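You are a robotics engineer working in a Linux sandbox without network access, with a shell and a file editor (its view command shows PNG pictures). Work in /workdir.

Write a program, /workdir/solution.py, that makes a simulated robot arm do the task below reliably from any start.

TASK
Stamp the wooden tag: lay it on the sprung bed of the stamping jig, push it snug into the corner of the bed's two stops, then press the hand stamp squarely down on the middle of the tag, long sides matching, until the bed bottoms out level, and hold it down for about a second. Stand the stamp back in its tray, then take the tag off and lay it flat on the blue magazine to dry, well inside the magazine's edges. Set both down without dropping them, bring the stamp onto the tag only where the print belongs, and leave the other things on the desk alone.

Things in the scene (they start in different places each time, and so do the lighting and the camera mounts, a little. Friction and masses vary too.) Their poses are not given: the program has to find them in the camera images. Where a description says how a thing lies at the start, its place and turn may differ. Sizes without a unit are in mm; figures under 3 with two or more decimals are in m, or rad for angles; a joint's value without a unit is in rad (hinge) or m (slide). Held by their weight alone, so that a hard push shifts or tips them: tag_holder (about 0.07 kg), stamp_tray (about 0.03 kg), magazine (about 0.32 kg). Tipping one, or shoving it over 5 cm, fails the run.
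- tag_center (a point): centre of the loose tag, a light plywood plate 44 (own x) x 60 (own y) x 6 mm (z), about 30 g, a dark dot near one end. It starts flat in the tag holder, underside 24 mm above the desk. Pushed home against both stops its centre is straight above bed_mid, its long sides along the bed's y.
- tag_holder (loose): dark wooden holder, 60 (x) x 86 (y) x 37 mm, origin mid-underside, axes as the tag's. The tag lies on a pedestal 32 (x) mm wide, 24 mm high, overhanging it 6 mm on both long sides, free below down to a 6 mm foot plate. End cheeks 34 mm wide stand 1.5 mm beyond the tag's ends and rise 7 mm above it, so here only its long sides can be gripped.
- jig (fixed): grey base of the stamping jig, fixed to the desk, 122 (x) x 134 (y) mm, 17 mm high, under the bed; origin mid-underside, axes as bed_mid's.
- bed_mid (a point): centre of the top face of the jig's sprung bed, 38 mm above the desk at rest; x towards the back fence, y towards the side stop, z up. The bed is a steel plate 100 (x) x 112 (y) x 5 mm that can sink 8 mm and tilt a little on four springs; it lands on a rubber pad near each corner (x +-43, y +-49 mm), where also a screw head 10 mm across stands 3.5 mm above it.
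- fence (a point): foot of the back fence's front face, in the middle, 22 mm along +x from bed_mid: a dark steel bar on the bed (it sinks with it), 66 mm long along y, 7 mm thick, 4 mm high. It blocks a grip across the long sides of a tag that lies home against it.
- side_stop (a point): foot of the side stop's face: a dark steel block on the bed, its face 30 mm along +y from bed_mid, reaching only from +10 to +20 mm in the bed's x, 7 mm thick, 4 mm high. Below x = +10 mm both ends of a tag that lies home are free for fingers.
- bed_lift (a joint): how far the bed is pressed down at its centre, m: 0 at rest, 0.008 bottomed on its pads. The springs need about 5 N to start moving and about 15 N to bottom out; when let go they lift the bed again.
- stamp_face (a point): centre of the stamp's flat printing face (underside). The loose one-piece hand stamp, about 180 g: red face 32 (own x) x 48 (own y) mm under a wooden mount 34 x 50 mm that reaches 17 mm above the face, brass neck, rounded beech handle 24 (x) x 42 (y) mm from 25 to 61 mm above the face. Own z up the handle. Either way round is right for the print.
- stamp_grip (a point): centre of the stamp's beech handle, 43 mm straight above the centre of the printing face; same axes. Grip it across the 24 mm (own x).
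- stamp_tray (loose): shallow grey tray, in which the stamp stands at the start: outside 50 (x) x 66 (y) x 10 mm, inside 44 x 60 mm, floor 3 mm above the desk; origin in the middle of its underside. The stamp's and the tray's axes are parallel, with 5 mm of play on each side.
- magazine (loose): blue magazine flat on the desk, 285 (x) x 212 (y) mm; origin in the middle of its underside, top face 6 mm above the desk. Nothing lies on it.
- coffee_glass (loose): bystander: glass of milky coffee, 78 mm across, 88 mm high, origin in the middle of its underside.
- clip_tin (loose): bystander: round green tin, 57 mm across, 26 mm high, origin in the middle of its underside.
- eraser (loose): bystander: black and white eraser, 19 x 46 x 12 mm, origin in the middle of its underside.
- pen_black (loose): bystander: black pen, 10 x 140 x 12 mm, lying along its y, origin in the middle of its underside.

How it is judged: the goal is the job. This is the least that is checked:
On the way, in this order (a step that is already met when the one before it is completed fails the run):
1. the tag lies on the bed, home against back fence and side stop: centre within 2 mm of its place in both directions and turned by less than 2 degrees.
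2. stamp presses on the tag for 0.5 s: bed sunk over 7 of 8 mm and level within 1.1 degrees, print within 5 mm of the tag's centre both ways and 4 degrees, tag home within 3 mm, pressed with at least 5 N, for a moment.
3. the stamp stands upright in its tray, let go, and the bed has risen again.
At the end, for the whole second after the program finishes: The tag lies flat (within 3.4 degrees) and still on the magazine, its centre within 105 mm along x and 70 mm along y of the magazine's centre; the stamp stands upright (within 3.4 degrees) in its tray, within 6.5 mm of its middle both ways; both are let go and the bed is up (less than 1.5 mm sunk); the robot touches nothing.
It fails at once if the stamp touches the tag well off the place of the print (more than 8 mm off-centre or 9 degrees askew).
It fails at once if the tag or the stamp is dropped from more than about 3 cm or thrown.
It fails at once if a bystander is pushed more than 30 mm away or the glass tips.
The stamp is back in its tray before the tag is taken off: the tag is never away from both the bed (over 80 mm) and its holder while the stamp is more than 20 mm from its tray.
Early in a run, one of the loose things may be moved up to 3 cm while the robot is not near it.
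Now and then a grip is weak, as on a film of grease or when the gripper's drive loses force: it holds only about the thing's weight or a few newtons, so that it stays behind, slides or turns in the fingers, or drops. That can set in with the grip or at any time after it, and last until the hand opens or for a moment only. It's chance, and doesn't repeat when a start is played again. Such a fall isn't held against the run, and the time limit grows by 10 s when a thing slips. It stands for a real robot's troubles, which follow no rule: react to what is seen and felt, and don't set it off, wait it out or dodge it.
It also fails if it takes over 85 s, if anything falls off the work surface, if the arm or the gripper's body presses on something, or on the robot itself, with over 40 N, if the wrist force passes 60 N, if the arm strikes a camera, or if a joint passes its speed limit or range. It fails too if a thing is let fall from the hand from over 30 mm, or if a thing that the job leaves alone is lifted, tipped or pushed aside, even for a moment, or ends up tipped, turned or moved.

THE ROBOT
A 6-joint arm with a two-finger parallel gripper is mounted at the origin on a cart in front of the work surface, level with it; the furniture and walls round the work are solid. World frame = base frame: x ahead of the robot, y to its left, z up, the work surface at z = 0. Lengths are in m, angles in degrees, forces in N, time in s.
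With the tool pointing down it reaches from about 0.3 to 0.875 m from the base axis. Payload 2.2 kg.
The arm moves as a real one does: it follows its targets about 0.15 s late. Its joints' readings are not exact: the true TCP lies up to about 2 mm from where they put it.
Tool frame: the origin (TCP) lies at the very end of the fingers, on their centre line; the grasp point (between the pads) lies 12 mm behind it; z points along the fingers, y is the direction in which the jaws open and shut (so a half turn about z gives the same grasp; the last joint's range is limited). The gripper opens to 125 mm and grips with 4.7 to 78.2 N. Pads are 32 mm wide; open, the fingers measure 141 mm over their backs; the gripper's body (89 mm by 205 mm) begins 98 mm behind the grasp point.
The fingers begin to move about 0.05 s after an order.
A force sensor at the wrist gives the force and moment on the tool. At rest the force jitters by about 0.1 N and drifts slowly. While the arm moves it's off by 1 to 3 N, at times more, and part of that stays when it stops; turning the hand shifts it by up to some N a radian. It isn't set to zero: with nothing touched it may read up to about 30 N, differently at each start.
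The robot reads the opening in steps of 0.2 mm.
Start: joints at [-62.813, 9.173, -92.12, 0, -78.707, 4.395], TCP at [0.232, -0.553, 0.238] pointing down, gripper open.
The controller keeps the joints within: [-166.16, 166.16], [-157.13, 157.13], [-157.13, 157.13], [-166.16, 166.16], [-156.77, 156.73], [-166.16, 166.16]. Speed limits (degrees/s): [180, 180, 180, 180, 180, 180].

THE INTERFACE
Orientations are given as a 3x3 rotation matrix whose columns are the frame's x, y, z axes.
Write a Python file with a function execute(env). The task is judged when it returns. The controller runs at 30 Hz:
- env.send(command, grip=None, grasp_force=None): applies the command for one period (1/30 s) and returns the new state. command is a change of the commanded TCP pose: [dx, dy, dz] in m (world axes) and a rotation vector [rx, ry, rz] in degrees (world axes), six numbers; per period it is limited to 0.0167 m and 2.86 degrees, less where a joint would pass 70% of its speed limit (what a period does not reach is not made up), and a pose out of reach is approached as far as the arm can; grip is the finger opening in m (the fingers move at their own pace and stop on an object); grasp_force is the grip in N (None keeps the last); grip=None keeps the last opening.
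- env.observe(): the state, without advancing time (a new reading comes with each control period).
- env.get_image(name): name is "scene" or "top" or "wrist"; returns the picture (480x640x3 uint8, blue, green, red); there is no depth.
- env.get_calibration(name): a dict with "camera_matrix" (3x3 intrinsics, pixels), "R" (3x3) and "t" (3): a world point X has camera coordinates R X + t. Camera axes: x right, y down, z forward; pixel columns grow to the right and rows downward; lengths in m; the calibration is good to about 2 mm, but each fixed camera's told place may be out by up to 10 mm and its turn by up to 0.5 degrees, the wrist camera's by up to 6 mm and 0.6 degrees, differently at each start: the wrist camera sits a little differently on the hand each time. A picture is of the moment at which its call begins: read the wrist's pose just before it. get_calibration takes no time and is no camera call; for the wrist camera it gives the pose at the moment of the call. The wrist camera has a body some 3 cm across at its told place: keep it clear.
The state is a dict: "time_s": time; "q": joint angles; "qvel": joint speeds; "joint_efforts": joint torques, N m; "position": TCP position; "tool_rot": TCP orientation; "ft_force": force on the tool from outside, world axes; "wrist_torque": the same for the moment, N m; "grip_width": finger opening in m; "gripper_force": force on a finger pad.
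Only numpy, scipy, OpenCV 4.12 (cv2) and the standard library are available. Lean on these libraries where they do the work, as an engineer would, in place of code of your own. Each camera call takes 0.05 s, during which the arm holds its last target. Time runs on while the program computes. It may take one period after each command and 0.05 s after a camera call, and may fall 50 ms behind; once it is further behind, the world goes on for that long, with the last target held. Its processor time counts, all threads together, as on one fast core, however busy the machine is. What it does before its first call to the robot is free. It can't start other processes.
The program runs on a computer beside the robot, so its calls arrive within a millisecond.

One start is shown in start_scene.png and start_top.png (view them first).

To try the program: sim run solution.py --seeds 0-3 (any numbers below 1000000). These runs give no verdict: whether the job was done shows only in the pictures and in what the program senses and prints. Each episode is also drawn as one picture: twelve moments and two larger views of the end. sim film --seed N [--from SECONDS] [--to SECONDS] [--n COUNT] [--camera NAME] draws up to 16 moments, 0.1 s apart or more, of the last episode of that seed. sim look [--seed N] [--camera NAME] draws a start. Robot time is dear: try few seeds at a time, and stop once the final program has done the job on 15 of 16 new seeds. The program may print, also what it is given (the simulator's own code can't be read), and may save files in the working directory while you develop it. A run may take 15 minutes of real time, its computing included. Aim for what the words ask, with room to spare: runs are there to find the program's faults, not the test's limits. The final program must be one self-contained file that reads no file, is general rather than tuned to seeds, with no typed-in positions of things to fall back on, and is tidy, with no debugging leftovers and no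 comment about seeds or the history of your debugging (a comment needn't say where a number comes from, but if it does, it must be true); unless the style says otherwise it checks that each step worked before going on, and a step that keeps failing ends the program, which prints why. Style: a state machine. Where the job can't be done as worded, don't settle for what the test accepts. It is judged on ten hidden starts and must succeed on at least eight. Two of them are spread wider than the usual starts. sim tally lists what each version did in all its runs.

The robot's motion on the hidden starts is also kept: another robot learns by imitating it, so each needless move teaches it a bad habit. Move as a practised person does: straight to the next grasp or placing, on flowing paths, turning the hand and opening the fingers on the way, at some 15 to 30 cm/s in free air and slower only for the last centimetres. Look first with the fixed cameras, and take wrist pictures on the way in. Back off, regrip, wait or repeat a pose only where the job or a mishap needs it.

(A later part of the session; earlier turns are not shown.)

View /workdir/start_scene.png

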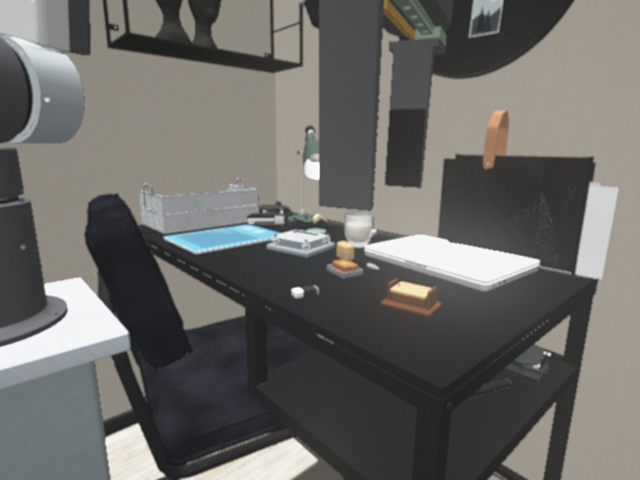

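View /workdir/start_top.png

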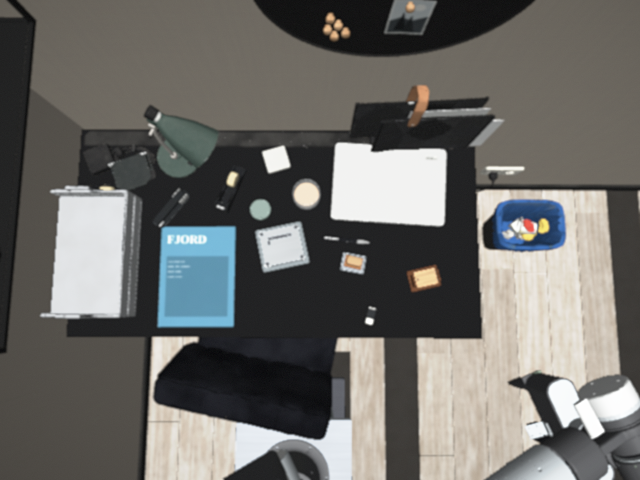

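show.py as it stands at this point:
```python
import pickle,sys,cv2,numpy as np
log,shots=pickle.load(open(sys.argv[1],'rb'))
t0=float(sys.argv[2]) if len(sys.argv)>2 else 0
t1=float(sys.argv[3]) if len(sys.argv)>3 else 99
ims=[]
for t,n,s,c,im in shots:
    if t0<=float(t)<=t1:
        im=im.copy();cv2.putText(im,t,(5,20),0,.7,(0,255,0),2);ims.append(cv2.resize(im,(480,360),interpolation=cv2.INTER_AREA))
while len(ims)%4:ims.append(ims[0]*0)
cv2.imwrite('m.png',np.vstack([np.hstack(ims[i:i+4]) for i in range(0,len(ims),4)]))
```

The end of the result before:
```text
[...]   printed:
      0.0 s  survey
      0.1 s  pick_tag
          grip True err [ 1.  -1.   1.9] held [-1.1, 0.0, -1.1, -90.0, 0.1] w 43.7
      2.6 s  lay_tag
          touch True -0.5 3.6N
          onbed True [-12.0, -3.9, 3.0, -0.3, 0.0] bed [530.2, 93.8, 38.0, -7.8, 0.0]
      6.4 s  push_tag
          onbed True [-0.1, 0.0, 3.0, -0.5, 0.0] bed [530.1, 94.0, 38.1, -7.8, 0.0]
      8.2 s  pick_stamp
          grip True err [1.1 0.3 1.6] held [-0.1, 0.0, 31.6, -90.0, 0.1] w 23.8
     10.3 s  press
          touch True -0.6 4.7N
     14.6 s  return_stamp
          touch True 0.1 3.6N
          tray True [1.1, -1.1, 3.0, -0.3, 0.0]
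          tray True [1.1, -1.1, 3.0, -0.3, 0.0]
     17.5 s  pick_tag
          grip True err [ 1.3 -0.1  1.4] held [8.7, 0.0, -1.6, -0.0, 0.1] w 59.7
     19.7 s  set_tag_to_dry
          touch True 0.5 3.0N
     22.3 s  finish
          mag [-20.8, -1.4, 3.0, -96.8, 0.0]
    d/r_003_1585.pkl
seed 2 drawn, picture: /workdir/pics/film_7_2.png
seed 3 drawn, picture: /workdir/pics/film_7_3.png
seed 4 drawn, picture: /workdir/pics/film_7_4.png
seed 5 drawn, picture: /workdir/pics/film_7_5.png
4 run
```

View /workdir/pics/film_7_3.png

```bash
cd /workdir; python3 show.py d/r_006* 13 22; cp m.png m1.png; python3 show.py d/r_005* 8 14; python3 plot.py d/r_006* 19.0 20.0
```

View /workdir/m1.png

View /workdir/m.png

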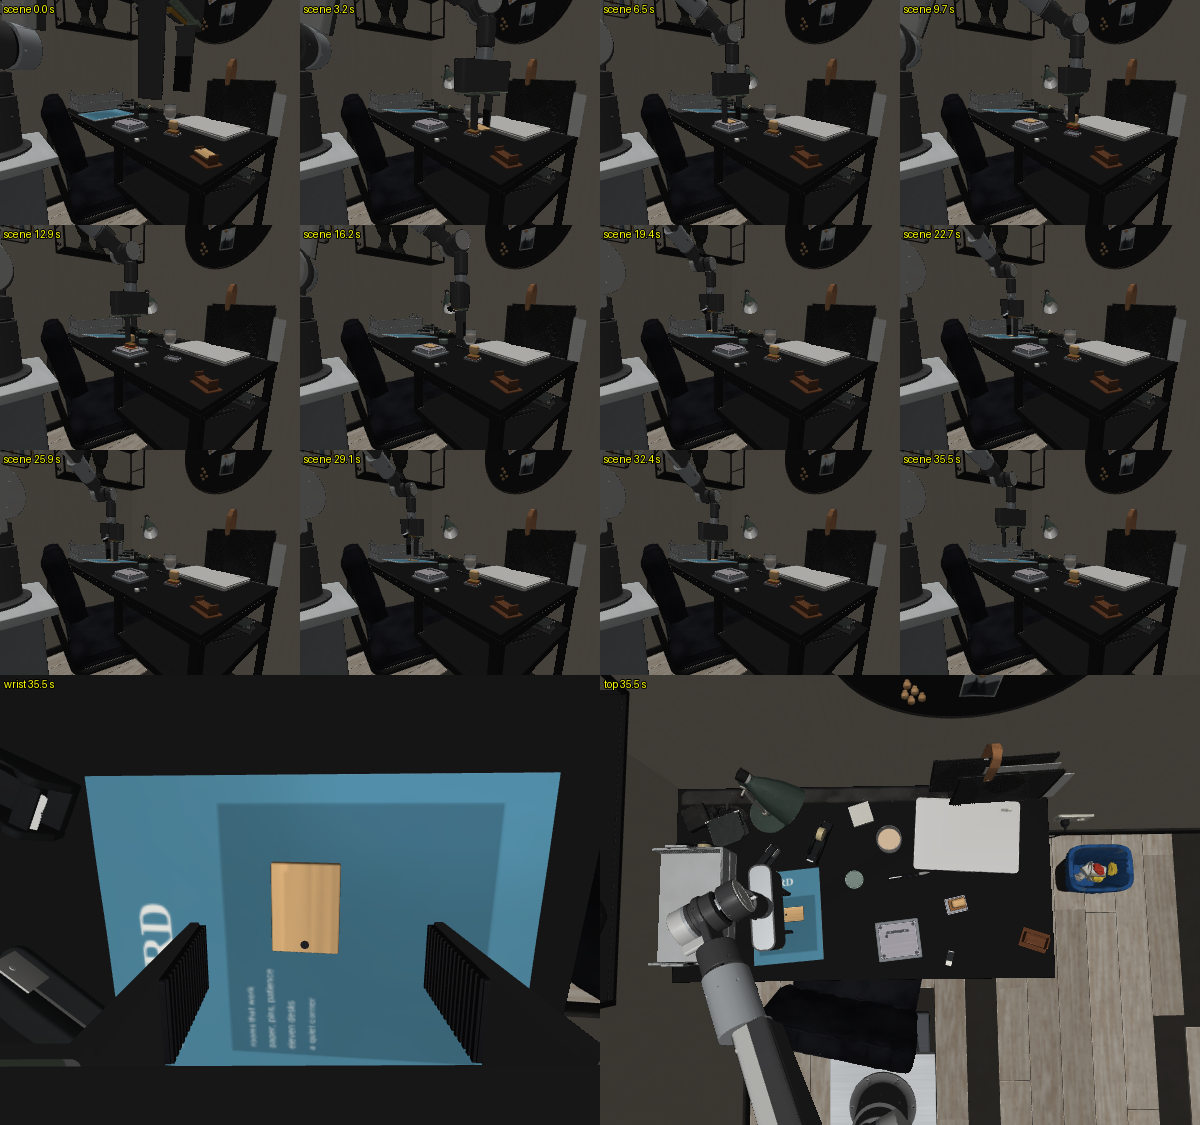

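```text
19.03 [539.7 164.8  65.3] [ 9.  34.9 -0.3] [-1.8  0.8  0.2] w 50.0 59.7 F 25.0
19.07 [541.8 173.7  65.2] [ 8.7 33.8 -0.2] [-0.4 -0.1  0.4] w 50.0 59.7 F 25.0
19.10 [543.9 182.4  65.1] [ 8.6 32.5 -0.1] [-2.1  0.3 -0.7] w 50.0 59.7 F 25.0
19.13 [545.9 190.8  65. ] [ 8.3 31.  -0. ] [-0.8  0.5 -1.5] w 50.0 59.7 F 25.0
19.17 [547.8 198.9  65. ] [ 8.  29.5  0. ] [-0.8  0.3 -0.5] w 50.0 59.7 F 25.0
19.25 [552.3 217.4  64.7] [ 6.9 24.5 -0.3] [-0.3  1.6  0.8] w 50.0 59.7 F 25.0
19.28 [553.4 222.7  64.7] [ 7.2 24.7 -2.1] [-2.   0.2  0.2] w 50.0 59.7 F 25.0
19.32 [554.4 227.5  64.6] [ 7.2 24.1 -4.8] [-2.2 -2.6  0. ] w 50.0 59.7 F 25.0
19.35 [556.6 233.6  64.1] [ 5.9 21.5 -7.9] [-1.7 -2.   0.9] w 50.0 59.7 F 25.0
19.38 [558.5 240.2  63.2] [  4.8  17.8 -11.3] [0.1 0.  0.7] w 50.0 59.7 F 25.0
19.42 [559.6 245.8  61.7] [  4.3  14.5 -14.5] [-2.3  0.4  1.9] w 50.0 59.7 F 25.0
19.50 [562.2 255.2  53.9] [  2.2   7.5 -19.6] [ 0.6  1.1 -0.9] w 50.0 59.7 F 25.0
19.53 [562.  256.9  50.3] [  2.5   5.8 -21. ] [-1.4  0.2  0.3] w 50.0 59.7 F 25.0
19.57 [562.6 258.6  46.4] [  1.8   4.1 -21.8] [-1.9  0.8  2.1] w 50.0 59.7 F 25.0
19.60 [564.1 260.3  41.6] [  0.4   2.4 -21.4] [0.1 1.1 1.8] w 50.0 59.7 F 25.0
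19.63 [564.4 261.2  36.1] [  0.    1.5 -19.5] [0.4 1.3 0.8] w 50.0 59.7 F 25.0
19.67 [564.3 261.   32.9] [  0.1   1.7 -19.8] [-7.4  0.4 28.4] w 50.0 59.7 F 34.7
19.70 [564.4 261.   31.6] [ 0.1  1.8 -4.5] [-10.4   0.   40.6] w 61.1 59.7 F 37.2
19.73 [564.3 261.   30. ] [0.2 1.7 2.9] [-11.8   1.   47.2] w 64.6 60.1 F 23.2
19.77 [564.1 261.6  29.1] [0.4 1.1 3.8] [-10.4   2.6  38.6] w 68.7 61.5 F 19.4
19.80 [564.  262.7  29.2] [ 0.5 -0.   3.7] [-8.7  4.9 24.1] w 72.2 64.0 F 11.9
19.83 [564.  264.1  29.8] [ 0.4 -1.4  3.1] [-7.   6.  15.6] w 73.7 67.2 F 7.7
19.87 [564.2 265.2  30.6] [ 0.3 -2.5  2.3] [-6.8  8.3  9.7] w 73.7 70.1 F 4.7
19.90 [564.9 265.2  31.3] [-0.5 -2.4  1.6] [-3.4  4.8  7.4] w 73.7 71.9 F 3.2
19.93 [565.4 265.   31.8] [-1.  -2.2  1.7] [-4.2  5.3  6.3] w 73.7 72.7 F 2.7
19.97 [565.7 264.6  32.1] [-1.3 -1.8  3.2] [-2.6  4.1  6.4] w 73.7 73.3 F 3.0
```

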